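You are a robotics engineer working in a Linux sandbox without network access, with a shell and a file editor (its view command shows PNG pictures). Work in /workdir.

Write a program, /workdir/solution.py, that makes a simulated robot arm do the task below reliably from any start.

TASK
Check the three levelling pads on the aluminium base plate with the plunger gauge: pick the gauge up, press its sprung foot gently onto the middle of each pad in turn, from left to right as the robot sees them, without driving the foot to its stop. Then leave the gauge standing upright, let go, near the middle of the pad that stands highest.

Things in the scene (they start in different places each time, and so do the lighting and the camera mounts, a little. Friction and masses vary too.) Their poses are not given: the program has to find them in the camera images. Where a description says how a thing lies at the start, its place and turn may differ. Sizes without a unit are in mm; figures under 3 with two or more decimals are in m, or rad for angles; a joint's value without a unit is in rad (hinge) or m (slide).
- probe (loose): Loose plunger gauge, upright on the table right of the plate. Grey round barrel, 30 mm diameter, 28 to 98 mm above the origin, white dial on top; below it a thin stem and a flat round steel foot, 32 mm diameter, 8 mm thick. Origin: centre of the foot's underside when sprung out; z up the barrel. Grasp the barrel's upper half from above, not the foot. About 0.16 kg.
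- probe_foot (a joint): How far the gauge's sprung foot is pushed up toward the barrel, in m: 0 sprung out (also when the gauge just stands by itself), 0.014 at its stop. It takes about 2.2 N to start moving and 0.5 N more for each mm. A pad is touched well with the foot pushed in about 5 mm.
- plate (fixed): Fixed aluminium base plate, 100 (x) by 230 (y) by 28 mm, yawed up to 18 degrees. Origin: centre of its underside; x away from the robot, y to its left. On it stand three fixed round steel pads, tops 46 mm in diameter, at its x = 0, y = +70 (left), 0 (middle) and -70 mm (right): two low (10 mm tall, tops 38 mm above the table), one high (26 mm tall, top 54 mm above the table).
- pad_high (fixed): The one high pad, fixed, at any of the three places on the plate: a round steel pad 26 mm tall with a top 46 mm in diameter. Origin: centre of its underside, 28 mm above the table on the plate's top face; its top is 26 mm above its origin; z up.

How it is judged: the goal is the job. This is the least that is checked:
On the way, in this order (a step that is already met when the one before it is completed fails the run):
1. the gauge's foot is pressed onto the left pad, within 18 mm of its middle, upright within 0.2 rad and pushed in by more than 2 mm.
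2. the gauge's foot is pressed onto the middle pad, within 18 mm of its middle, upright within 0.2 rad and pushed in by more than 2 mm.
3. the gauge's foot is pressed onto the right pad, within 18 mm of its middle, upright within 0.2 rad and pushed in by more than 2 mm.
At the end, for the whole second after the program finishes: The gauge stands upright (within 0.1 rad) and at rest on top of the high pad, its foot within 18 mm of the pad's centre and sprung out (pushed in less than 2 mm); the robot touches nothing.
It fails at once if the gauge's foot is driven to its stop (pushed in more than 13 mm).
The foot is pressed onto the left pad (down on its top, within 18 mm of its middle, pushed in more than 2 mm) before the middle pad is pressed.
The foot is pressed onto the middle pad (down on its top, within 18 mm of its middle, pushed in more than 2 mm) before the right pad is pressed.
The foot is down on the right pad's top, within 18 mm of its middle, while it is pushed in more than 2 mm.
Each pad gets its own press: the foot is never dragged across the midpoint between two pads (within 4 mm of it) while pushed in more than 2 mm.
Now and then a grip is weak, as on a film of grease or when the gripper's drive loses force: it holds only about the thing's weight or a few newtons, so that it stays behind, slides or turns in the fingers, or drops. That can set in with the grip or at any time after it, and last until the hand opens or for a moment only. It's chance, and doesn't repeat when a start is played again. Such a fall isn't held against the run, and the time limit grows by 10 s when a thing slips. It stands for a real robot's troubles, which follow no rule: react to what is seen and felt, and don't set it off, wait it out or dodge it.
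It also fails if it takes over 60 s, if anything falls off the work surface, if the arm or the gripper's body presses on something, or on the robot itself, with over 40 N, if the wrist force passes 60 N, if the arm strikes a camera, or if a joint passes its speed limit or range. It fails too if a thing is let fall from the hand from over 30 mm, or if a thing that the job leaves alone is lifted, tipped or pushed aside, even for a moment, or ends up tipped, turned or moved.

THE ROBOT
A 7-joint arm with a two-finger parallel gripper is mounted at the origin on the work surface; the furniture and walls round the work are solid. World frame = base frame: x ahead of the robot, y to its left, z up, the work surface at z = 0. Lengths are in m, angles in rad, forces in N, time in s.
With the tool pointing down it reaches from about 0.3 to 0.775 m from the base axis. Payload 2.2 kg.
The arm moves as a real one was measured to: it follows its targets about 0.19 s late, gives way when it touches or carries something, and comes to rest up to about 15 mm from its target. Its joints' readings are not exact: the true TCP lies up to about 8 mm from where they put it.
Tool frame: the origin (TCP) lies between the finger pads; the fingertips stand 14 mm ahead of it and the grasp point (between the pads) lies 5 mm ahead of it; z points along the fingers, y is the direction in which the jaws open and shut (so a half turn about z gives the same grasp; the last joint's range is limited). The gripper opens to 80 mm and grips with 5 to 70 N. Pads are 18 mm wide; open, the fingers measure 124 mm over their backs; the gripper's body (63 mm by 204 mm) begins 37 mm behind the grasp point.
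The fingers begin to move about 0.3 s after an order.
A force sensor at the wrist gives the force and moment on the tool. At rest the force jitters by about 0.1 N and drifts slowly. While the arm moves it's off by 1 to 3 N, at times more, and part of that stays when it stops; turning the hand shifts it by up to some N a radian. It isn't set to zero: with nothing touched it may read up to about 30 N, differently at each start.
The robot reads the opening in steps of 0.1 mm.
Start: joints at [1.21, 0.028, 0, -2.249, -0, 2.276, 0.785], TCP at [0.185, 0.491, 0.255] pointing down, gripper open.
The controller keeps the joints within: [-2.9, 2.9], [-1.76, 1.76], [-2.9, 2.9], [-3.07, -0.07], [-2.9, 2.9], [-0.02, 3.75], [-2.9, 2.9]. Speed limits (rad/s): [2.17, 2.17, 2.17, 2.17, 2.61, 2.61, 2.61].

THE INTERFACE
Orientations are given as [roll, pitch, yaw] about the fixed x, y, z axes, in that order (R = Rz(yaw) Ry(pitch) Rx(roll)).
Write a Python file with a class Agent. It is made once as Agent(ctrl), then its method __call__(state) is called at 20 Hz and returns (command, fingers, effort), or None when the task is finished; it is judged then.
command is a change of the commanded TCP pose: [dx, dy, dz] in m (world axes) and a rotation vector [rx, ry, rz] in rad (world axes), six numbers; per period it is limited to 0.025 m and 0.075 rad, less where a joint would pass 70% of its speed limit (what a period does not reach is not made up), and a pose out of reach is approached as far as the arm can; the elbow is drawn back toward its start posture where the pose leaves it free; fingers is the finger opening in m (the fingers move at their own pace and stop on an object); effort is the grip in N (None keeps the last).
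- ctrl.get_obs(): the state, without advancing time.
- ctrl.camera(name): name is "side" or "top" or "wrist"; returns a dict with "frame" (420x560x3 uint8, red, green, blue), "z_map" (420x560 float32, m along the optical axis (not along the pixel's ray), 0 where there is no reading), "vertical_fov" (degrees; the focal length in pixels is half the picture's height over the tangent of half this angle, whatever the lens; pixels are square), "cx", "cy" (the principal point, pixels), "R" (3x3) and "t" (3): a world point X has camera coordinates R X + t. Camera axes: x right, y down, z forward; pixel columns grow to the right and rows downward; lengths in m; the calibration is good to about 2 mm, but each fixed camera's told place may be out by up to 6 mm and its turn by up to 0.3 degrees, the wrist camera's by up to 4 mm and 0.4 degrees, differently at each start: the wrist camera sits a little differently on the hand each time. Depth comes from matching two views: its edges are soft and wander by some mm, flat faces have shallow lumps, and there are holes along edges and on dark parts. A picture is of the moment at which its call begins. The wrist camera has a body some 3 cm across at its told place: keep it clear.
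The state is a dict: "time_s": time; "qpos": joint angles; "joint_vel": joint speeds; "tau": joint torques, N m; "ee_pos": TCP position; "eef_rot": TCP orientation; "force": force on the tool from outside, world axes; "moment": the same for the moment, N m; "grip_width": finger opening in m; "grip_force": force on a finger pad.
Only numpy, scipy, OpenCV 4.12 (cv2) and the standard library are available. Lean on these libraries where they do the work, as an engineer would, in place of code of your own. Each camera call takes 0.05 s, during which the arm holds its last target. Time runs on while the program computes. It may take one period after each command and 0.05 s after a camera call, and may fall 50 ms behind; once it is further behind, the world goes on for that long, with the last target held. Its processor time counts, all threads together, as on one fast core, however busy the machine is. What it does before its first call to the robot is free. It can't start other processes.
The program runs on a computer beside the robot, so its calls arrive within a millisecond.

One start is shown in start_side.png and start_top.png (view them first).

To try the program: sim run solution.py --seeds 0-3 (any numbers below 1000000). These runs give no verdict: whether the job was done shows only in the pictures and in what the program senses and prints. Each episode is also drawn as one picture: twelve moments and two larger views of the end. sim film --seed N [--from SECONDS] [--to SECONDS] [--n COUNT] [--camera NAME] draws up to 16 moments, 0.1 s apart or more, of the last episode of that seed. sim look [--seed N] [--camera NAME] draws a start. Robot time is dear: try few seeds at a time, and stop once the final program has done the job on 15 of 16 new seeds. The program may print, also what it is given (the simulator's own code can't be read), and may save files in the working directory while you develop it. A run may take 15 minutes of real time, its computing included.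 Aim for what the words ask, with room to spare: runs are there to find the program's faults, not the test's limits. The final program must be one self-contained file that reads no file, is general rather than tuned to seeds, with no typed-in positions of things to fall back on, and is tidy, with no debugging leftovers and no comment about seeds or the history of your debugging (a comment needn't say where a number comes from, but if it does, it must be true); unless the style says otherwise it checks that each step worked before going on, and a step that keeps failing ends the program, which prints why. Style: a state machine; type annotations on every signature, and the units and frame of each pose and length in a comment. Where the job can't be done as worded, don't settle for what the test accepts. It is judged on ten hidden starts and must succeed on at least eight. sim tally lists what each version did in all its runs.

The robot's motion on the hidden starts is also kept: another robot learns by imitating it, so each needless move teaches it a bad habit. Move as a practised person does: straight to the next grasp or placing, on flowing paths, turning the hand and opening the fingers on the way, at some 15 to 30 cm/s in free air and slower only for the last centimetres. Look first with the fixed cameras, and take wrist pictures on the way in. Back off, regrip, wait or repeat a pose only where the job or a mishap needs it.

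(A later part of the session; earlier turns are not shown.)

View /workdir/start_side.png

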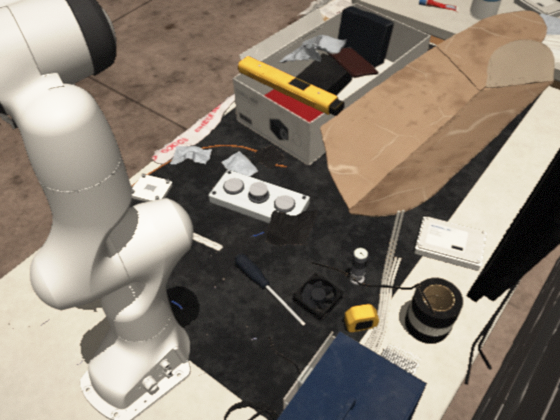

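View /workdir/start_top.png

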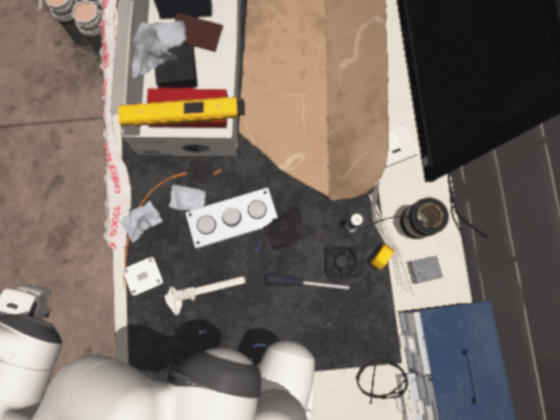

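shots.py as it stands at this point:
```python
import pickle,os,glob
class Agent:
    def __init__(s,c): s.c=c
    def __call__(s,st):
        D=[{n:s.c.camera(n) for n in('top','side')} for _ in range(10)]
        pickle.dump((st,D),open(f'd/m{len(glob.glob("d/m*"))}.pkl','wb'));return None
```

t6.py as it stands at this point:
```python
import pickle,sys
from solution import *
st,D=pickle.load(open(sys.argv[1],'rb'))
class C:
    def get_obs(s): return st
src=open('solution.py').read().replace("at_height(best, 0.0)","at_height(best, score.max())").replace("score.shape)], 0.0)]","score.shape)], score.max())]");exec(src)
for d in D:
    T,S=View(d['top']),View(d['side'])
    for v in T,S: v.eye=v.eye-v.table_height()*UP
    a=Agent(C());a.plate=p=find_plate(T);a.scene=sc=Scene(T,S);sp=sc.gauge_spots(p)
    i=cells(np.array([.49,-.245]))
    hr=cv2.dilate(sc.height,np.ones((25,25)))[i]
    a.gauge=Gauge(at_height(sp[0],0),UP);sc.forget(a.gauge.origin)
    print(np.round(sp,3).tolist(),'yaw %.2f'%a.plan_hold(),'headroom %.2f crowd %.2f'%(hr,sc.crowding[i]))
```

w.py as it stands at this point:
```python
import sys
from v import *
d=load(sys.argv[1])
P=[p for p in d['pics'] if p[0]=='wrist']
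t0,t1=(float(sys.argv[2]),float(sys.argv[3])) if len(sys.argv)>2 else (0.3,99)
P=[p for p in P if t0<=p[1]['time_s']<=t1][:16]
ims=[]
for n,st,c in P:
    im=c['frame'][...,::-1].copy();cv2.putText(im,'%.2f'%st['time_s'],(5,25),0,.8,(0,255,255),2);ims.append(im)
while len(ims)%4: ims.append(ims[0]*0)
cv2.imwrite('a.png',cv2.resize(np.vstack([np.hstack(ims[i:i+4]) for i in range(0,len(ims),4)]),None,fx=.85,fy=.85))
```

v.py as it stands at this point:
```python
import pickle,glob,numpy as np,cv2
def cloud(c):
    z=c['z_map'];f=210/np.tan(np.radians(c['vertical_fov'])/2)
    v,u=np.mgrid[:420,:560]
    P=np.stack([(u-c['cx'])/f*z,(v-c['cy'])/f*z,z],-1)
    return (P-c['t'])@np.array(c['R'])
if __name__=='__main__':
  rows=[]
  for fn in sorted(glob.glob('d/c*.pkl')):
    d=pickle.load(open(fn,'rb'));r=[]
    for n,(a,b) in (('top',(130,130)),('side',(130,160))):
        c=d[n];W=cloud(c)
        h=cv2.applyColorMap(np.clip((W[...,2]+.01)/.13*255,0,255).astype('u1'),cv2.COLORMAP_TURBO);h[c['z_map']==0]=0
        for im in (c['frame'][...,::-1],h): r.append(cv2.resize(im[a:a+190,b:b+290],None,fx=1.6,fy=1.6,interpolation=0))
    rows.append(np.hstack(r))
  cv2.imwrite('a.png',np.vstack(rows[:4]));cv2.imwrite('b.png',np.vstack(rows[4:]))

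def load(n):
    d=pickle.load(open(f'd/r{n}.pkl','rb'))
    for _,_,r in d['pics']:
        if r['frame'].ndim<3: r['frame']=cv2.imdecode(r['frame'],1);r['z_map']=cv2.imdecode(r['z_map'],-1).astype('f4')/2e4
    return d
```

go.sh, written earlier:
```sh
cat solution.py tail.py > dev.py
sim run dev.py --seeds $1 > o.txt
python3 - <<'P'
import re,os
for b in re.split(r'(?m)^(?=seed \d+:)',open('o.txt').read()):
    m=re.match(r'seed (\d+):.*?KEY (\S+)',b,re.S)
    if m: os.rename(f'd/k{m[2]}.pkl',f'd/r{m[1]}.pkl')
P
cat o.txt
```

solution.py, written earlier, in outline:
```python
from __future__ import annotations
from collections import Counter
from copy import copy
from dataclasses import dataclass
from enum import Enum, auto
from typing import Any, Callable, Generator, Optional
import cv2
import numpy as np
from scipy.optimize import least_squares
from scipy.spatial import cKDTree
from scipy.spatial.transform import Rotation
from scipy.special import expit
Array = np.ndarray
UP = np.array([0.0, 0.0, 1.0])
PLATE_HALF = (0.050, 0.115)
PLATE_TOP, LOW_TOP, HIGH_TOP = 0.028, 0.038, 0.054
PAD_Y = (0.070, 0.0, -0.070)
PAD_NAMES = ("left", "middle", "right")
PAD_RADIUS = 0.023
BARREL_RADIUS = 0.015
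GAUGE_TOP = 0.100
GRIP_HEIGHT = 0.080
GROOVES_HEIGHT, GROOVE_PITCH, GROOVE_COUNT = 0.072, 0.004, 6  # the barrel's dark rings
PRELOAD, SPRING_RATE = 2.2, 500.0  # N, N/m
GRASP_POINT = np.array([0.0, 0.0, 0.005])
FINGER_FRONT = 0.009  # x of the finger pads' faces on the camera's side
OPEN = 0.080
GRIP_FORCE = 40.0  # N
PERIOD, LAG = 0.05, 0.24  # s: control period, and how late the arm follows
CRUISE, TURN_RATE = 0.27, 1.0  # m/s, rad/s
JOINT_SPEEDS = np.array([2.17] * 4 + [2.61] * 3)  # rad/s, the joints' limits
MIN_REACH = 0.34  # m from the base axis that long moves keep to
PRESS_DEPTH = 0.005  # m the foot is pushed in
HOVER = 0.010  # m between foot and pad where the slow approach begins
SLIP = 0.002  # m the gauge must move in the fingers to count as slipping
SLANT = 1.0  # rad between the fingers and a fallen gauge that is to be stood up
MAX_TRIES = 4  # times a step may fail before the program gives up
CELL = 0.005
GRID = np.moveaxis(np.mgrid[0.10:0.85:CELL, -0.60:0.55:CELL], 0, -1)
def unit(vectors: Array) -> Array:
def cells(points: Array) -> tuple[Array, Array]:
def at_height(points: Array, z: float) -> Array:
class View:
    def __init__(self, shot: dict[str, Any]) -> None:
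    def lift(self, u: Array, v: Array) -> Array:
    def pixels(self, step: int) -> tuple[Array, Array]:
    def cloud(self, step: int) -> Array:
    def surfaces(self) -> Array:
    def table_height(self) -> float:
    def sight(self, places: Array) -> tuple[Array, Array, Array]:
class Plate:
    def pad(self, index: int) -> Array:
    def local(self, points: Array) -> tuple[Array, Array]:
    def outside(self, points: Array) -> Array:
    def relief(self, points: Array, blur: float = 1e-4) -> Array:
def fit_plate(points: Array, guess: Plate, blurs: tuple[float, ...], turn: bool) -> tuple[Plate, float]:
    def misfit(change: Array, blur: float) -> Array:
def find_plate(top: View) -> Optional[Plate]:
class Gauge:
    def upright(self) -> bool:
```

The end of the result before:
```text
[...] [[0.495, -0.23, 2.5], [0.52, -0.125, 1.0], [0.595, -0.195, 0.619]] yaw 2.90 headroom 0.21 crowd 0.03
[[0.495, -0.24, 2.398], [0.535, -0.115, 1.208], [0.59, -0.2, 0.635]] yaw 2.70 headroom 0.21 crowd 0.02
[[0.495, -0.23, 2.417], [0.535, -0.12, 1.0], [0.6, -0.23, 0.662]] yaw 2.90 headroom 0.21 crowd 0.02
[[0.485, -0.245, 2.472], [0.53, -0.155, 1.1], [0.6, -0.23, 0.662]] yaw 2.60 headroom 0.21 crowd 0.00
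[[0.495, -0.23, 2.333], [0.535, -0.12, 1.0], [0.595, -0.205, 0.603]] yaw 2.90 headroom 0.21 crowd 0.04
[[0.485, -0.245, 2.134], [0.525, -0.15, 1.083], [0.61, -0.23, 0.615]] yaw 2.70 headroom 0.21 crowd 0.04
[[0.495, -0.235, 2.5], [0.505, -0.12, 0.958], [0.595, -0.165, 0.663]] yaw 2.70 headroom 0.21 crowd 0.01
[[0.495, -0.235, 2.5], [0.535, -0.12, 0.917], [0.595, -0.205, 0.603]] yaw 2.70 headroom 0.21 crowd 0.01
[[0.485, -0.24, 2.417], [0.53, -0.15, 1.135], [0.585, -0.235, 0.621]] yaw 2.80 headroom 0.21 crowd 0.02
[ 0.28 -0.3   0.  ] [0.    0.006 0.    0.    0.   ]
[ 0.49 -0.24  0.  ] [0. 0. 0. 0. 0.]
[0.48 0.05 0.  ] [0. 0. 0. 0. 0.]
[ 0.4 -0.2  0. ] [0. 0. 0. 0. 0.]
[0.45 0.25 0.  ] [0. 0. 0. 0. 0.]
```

```bash
cd /workdir && sed -n '/def gauge_spots/,/def forget/p' solution.py; sim run solution.py --seeds 300-303 | grep -v -E '  (SURVEY|CARRY|PRESS|WITHDRAW|SET_DOWN)$'
```

```text
    def gauge_spots(self, plate: Plate) -> list[Array]:
        """The gauge's place (m) right of the plate if it is plainly seen, else the likeliest ones."""
        reach = np.linalg.norm(GRID, axis=-1)
        headroom = cv2.dilate(self.height, np.ones((25, 25))) < 0.26  # nothing tall where the hand would be
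        in_front = (reach > 0.3) & (reach < 0.7) & (GRID[..., 0] > 0.2)
        allowed = in_front & headroom & (plate.local(GRID)[1] < -PLATE_HALF[1])
        from_top, from_side = np.full((2, *allowed.shape), -1.0)
        for view, layer in ((self.top, from_top), (self.side, from_side)):
            layer[allowed] = standing_score(view, at_height(GRID[allowed], 0.0))
            layer[:] = cv2.blur(cv2.dilate(layer, np.ones((3, 3))), (3, 3))
        score = from_top + from_side - 4 * self.crowding
        if score.max() > 2.0:
            return [at_height(GRID[np.unravel_index(score.argmax(), score.shape)], 0.0)]
        # Not plainly seen, so it probably stands under something; near places come first.
        hidden = cv2.dilate(self.covered.astype(np.uint8), np.ones((3, 3))) > 0
        score = from_side + np.where(hidden, 1.0, from_top) - 8 * self.crowding - 5 * np.maximum(reach - 0.55, 0)
        score[~allowed] = -np.inf
        spots = []
        while not spots or (len(spots) < 3 and score.max() > 0):
            best = GRID[np.unravel_index(score.argmax(), score.shape)]
            spots.append(at_height(best, 0.0))
            score[~hidden | (np.linalg.norm(GRID - best, axis=-1) < 0.10)] = -np.inf
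        return spots

    def forget(self, place: Array) -> None:
seed 300: ran (20.1 s, 0.15 s of it while the program computed)
  peaks (forces smoothed over 0.04 s; joint_speed as a share of its limit): {'wrist_N': 3.9, 'joint_speed': 0.69}
  printed:
      0.3 s  REACH
      4.8 s  GRASP
      9.6 s  left pad checked: foot in 5.1 mm, 2.4 mm from the middle
     12.3 s  middle pad checked: foot in 5.2 mm, 0.8 mm from the middle
     15.2 s  right pad checked: foot in 5.3 mm, 1.0 mm from the middle
     18.8 s  done: the gauge stands on the middle pad, 2.3 mm from the middle
seed 301: ran (21.16 s, 0.11 s of it while the program computed)
  peaks (forces smoothed over 0.04 s; joint_speed as a share of its limit): {'wrist_N': 4.57, 'joint_speed': 0.68}
  printed:
      0.3 s  REACH
      4.7 s  GRASP
     10.2 s  left pad checked: foot in 4.7 mm, 1.1 mm from the middle
     13.1 s  middle pad checked: foot in 4.9 mm, 0.3 mm from the middle
     15.8 s  right pad checked: foot in 4.9 mm, 2.9 mm from the middle
     19.8 s  done: the gauge stands on the left pad, 1.8 mm from the middle
seed 302: ran (20.18 s, 0.13 s of it while the program computed)
  peaks (forces smoothed over 0.04 s; joint_speed as a share of its limit): {'wrist_N': 4.38, 'joint_speed': 0.65}
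  printed:
      0.3 s  REACH
      4.9 s  GRASP
     11.4 s  left pad checked: foot in 4.9 mm, 1.9 mm from the middle
     14.2 s  middle pad checked: foot in 4.8 mm, 2.2 mm from the middle
     16.9 s  right pad checked: foot in 4.9 mm, 3.6 mm from the middle
     18.8 s  done: the gauge stands on the right pad, 3.7 mm from the middle
seed 303: ran (21.79 s, 0.14 s of it while the program computed)
  peaks (forces smoothed over 0.04 s; joint_speed as a share of its limit): {'wrist_N': 4.33, 'joint_speed': 0.62}
  printed:
      0.3 s  REACH
      4.6 s  GRASP
     10.8 s  left pad checked: foot in 4.5 mm, 2.5 mm from the middle
     13.6 s  middle pad checked: foot in 4.4 mm, 1.8 mm from the middle
     16.4 s  right pad checked: foot in 4.9 mm, 4.9 mm from the middle
     20.4 s  done: the gauge stands on the left pad, 1.3 mm from the middle
seed 300 drawn, picture: /workdir/pics/film_76_300.png
seed 301 drawn, picture: /workdir/pics/film_76_301.png
seed 302 drawn, picture: /workdir/pics/film_76_302.png
seed 303 drawn, picture: /workdir/pics/film_76_303.png
4 run
```

```bash
cd /workdir && sim run solution.py --seeds 304-307 | grep -v -E '  (SURVEY|CARRY|PRESS|WITHDRAW|SET_DOWN)$'
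```

```text
seed 304: ran (18.22 s, 0.12 s of it while the program computed)
  peaks (forces smoothed over 0.04 s; joint_speed as a share of its limit): {'wrist_N': 3.88, 'joint_speed': 0.64}
  printed:
      0.3 s  REACH
      4.5 s  GRASP
      9.6 s  left pad checked: foot in 5.0 mm, 3.3 mm from the middle
     12.3 s  middle pad checked: foot in 5.2 mm, 0.7 mm from the middle
     15.0 s  right pad checked: foot in 5.0 mm, 1.9 mm from the middle
     16.9 s  done: the gauge stands on the right pad, 4.7 mm from the middle
seed 305: ran (19.54 s, 0.14 s of it while the program computed)
  peaks (forces smoothed over 0.04 s; joint_speed as a share of its limit): {'wrist_N': 4.16, 'joint_speed': 0.66}
  printed:
      0.3 s  REACH
      4.9 s  GRASP
     10.8 s  left pad checked: foot in 4.6 mm, 2.1 mm from the middle
     13.6 s  middle pad checked: foot in 4.5 mm, 1.5 mm from the middle
     16.3 s  right pad checked: foot in 4.3 mm, 3.0 mm from the middle
     18.2 s  done: the gauge stands on the right pad, 2.3 mm from the middle
seed 306: ran (20.38 s, 0.13 s of it while the program computed)
  peaks (forces smoothed over 0.04 s; joint_speed as a share of its limit): {'wrist_N': 4.36, 'joint_speed': 0.69}
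  printed:
      0.3 s  REACH
      4.7 s  GRASP
      9.5 s  left pad checked: foot in 4.8 mm, 2.8 mm from the middle
     12.2 s  middle pad checked: foot in 4.7 mm, 2.1 mm from the middle
     14.9 s  right pad checked: foot in 5.2 mm, 3.5 mm from the middle
     19.0 s  done: the gauge stands on the left pad, 1.4 mm from the middle
seed 307: ran (17.49 s, 0.24 s of it while the program computed)
  peaks (forces smoothed over 0.04 s; joint_speed as a share of its limit): {'wrist_N': 1.45, 'joint_speed': 0.67}
  printed:
      0.3 s  REACH
      4.7 s  the gauge is not at the likeliest place
      4.7 s  REACH
      6.5 s  the gauge is not at the likeliest place
      6.5 s  REACH
      8.2 s  the gauge is not where it was expected
      8.2 s  SEARCH
     16.1 s  giving up: the gauge is nowhere to be seen
seed 304 drawn, picture: /workdir/pics/film_80_304.png
seed 305 drawn, picture: /workdir/pics/film_80_305.png
seed 306 drawn, picture: /workdir/pics/film_80_306.png
seed 307 drawn, picture: /workdir/pics/film_80_307.png
4 run
```

```bash
cd /workdir && sim run shots.py --seeds 307 | head -1; python3 t6.py d/m1.pkl; sim film --seed 307 --n 1 >/dev/null; python3 - <<'P'
import cv2,numpy as np,pickle
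from solution import *
st,D=pickle.load(open('d/m1.pkl','rb'));d=D[0]
T,S=View(d['top']),View(d['side'])
for v in T,S: v.eye=v.eye-v.table_height()*UP
p=find_plate(T);sc=Scene(T,S);print(p)
h=cv2.applyColorMap(np.clip(sc.height/.3*255,0,255).astype('u1'),cv2.COLORMAP_TURBO)[::-1,::-1]
c=(sc.covered*255).astype('u1')[::-1,::-1];c=np.dstack([c,(sc.overhang*255).astype('u1')[::-1,::-1],c*0])
m=cv2.resize(np.hstack([h,c]),(1680,547),interpolation=0)
top=cv2.resize(np.hstack([d['top']['frame'][...,::-1],d['side']['frame'][...,::-1]]),(1680,630),interpolation=2)
cv2.imwrite('b.png',np.vstack([m,top]))
P
```

View /workdir/b.png

View /workdir/pics/film_80_307.png

```text
seed 307: ran (2.3 s)
[[0.495, -0.205, 1.801], [0.535, -0.11, 1.042], [0.595, -0.025, 0.786]] yaw 2.80 headroom 0.21 crowd 0.07
[[0.49, -0.2, 1.833], [0.555, -0.075, 1.075], [0.62, 0.07, 0.695]] yaw 2.90 headroom 0.21 crowd 0.06
[[0.495, -0.205, 1.87], [0.56, -0.065, 1.015], [0.595, -0.23, 0.644]] yaw 2.90 headroom 0.21 crowd 0.05
[[0.49, -0.205, 1.796], [0.535, -0.115, 1.139], [0.6, -0.02, 0.855]] yaw 2.90 headroom 0.21 crowd 0.07
[[0.51, -0.19, 1.597], [0.445, -0.28, 1.315], [0.575, -0.05, 1.072]] yaw 2.60 headroom 0.21 crowd 0.02
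[[0.5, -0.195, 1.833], [0.445, -0.28, 1.315], [0.57, -0.035, 1.02]] yaw 2.90 headroom 0.21 crowd 0.05
[[0.495, -0.205, 1.792], [0.57, -0.05, 0.931], [0.595, -0.23, 0.685]] yaw 2.90 headroom 0.21 crowd 0.06
[[0.495, -0.2, 1.75], [0.55, -0.09, 1.088], [0.62, 0.065, 0.841]] yaw 2.70 headroom 0.21 crowd 0.03
[[0.495, -0.2, 1.708], [0.445, -0.29, 1.139], [0.57, -0.05, 1.014]] yaw 2.90 headroom 0.21 crowd 0.05
[[0.51, -0.19, 1.685], [0.45, -0.275, 1.278], [0.56, -0.07, 1.012]] yaw 2.60 headroom 0.21 crowd 0.05
Plate(pose=array([4.23907945e-01, 2.73383794e-01, 2.58791694e-01, 4.21108488e-04]), high=2)
```

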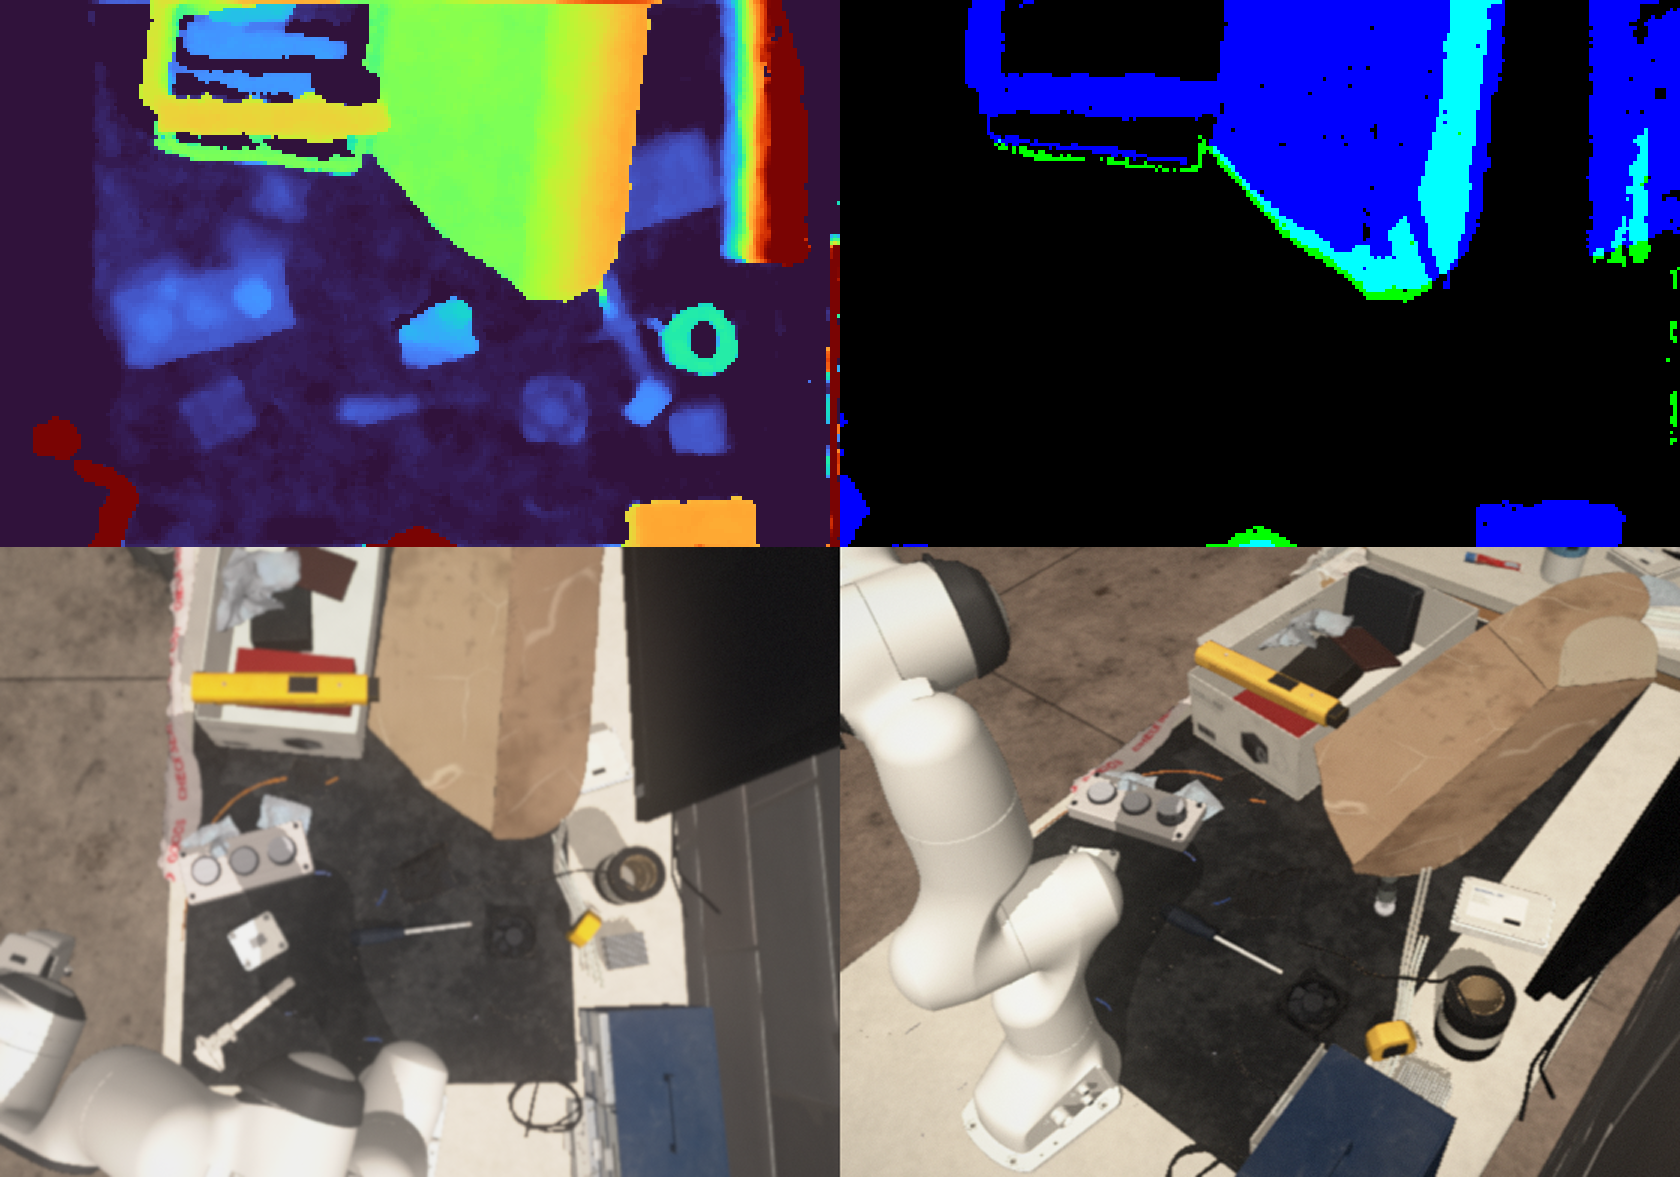

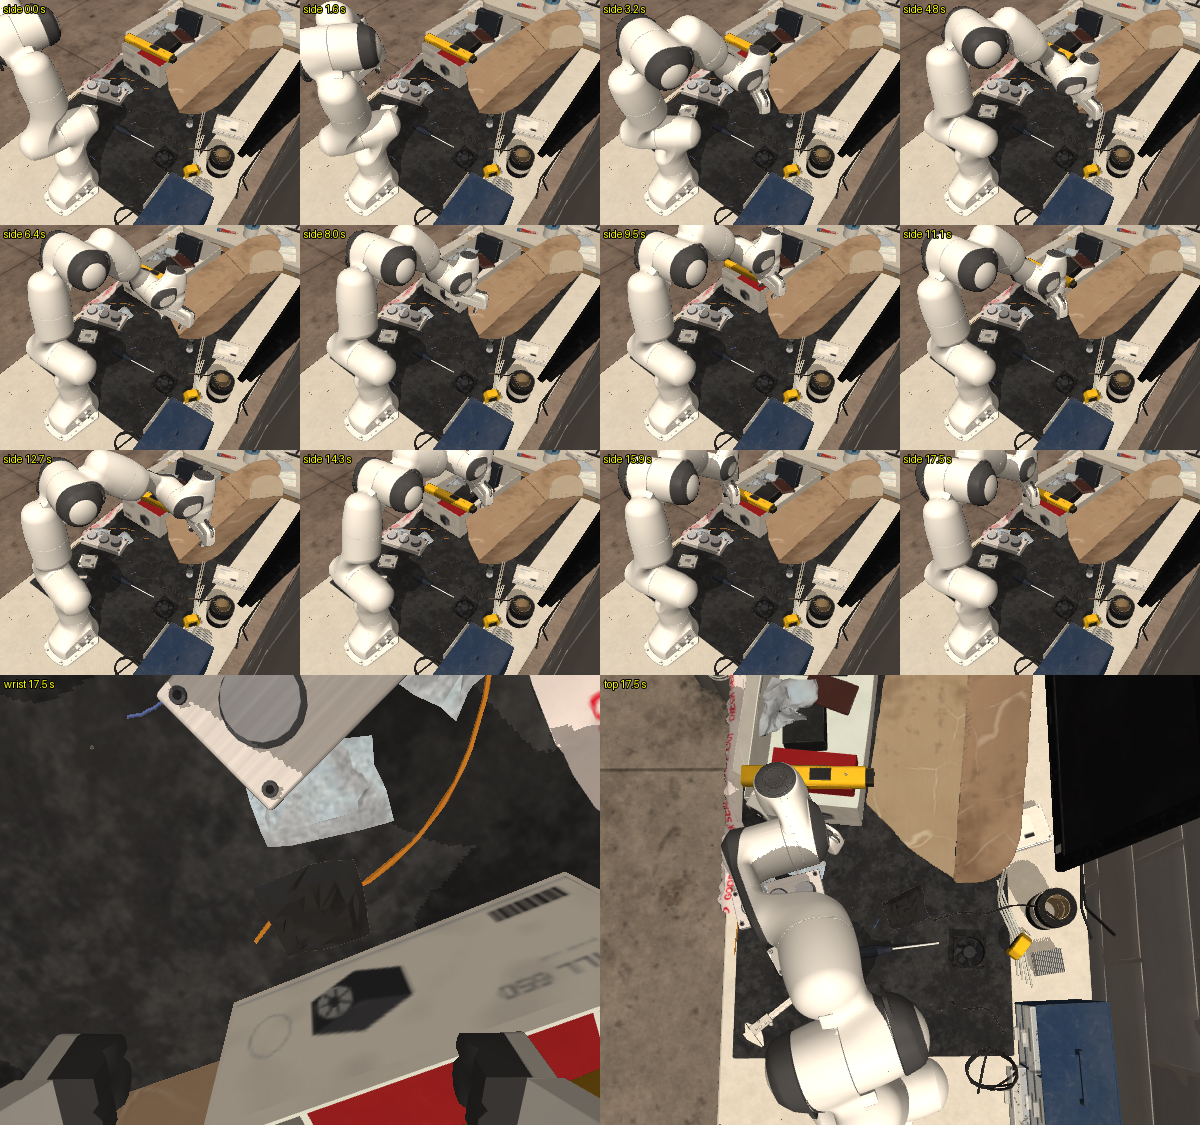

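```bash
cd /workdir && (cat solution.py tail.py; cat <<'P'
_B=Agent
class Agent(_B):
    def retry(s,t,step): raise GiveUp(t)
    def grasp(s):
        raise GiveUp('stop');yield
P
) > dev.py; sed 's/^cat solution.py tail.py > dev.py//' go.sh > go2.sh; bash go2.sh 307; python3 w.py 307 2 6
```

View /workdir/a.png

```text
seed 307: ran (6.05 s, 0.15 s of it while the program computed)
  peaks (forces smoothed over 0.04 s; joint_speed as a share of its limit): {'wrist_N': 1.26, 'joint_speed': 0.67}
  printed:
      0.0 s  SURVEY
      0.3 s  REACH
          ahead 2.60 False [ 495. -205.    0.] [0. 0. 1.]
          ahead 2.95 False [ 495. -205.    0.] [0. 0. 1.]
          ahead 3.30 False [ 495. -205.    0.] [0. 0. 1.]
          ahead 3.65 False [ 495. -205.    0.] [0. 0. 1.]
          ahead 4.00 False [ 495. -205.    0.] [0. 0. 1.]
          ahead 4.35 False [ 495. -205.    0.] [0. 0. 1.]
          ahead 4.70 False [ 495. -205.    0.] [0. 0. 1.]
      4.7 s  giving up: the gauge is not at the likeliest place
    KEY 9.6822
seed 307 drawn, picture: /workdir/pics/film_82_307.png
1 run
```

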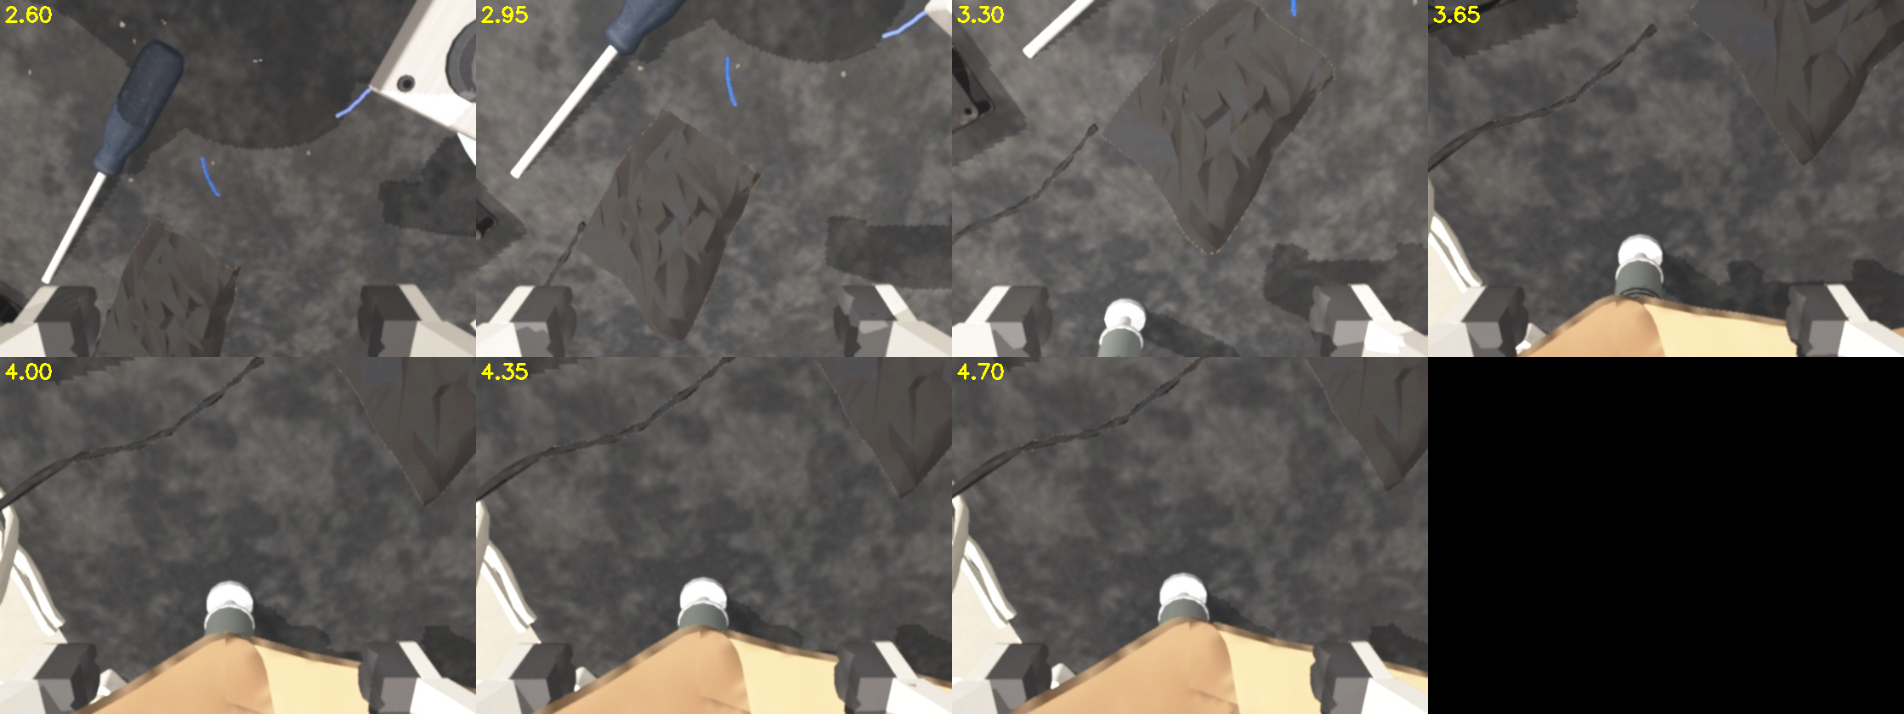

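```bash
cd /workdir && cat > t9.py <<'P'
from solution import *
from v import load
np.set_printoptions(linewidth=250,suppress=True,precision=3)
d=load(307);P=d['pics']
class C:
    def get_obs(s): return s.st
    def camera(s,n): return s.c
c=C();c.st=P[0][1]
a=Agent(c);T,S=View(P[0][2]),View(P[1][2])
for v in T,S: v.eye=v.eye-v.table_height()*UP
a.plate=find_plate(T);a.scene=Scene(T,S);a.mount_error=d['mount']
for n,st,r in P[5:8]:
    c.st,c.c=st,r;v=a.wrist_view()
    print('%.2f'%st['time_s'],'tcp',st['ee_pos'],'yaw',st['eef_rot'][2],'eye',v.eye,'fov',r['vertical_fov'],'axis',v.rot[2],v.table_height())
    steps=np.arange(-.15,.151,CELL);b=at_height(np.stack(np.meshgrid(steps,steps),-1).reshape(-1,2)+[.495,-.205],v.table_height())
    s=standing_score(v,b);print(s.max(),b[s.argmax()],fit_barrel(a.scenery(v),Gauge(b[s.argmax()],UP),v.eye),a.scene.crowding[cells(b[s.argmax()])])
    if st['time_s']>3.5:
        vv=np.arange(250,400,10);print(v.lift(vv*0+262,vv))
P
python3 t9.py
```

```text
3.30 tcp [ 0.413 -0.102  0.172] yaw 2.597721916885461 eye [ 0.348 -0.063  0.252] fov 50.79289697993798 axis [ 0.314 -0.155 -0.937] 0.002809664811339818
0.6666666666666666 [ 0.44  -0.09   0.003] None 0.21354166666666669
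3.65 tcp [ 0.44  -0.167  0.164] yaw 2.744193595790508 eye [ 0.369 -0.136  0.242] fov 50.79289697993798 axis [ 0.345 -0.125 -0.93 ] 0.003206511044392346
0.7916666666666665 [ 0.4   -0.09   0.003] None 0.25520833333333337
[[ 0.478 -0.186  0.003]
 [ 0.484 -0.189  0.003]
 [ 0.49  -0.191  0.004]
 [ 0.495 -0.193  0.007]
 [ 0.501 -0.196  0.008]
 [ 0.507 -0.198  0.009]
 [ 0.497 -0.194  0.036]
 [ 0.497 -0.194  0.045]
 [ 0.497 -0.194  0.053]
 [ 0.497 -0.194  0.061]
 [ 0.451 -0.173  0.131]
 [ 0.451 -0.172  0.137]
 [ 0.451 -0.173  0.14 ]
 [ 0.454 -0.174  0.14 ]
 [ 0.457 -0.175  0.142]]
4.00 tcp [ 0.449 -0.183  0.155] yaw 2.785871380800947 eye [ 0.378 -0.153  0.233] fov 50.79289697993798 axis [ 0.337 -0.131 -0.932] 0.0032664821060337523
0.9166666666666665 [ 0.415 -0.09   0.003] None 0.2552083333333333
[[ 0.481 -0.202  0.003]
 [ 0.487 -0.204  0.003]
 [ 0.491 -0.206  0.008]
 [ 0.497 -0.208  0.008]
 [ 0.493 -0.206  0.027]
 [ 0.492 -0.204  0.039]
 [ 0.491 -0.204  0.049]
 [ 0.49  -0.203  0.06 ]
 [ 0.438 -0.18   0.144]
 [ 0.439 -0.18   0.146]
 [ 0.442 -0.181  0.146]
 [ 0.445 -0.182  0.146]
 [ 0.448 -0.183  0.146]
 [ 0.451 -0.184  0.146]
 [ 0.453 -0.185  0.147]]
```

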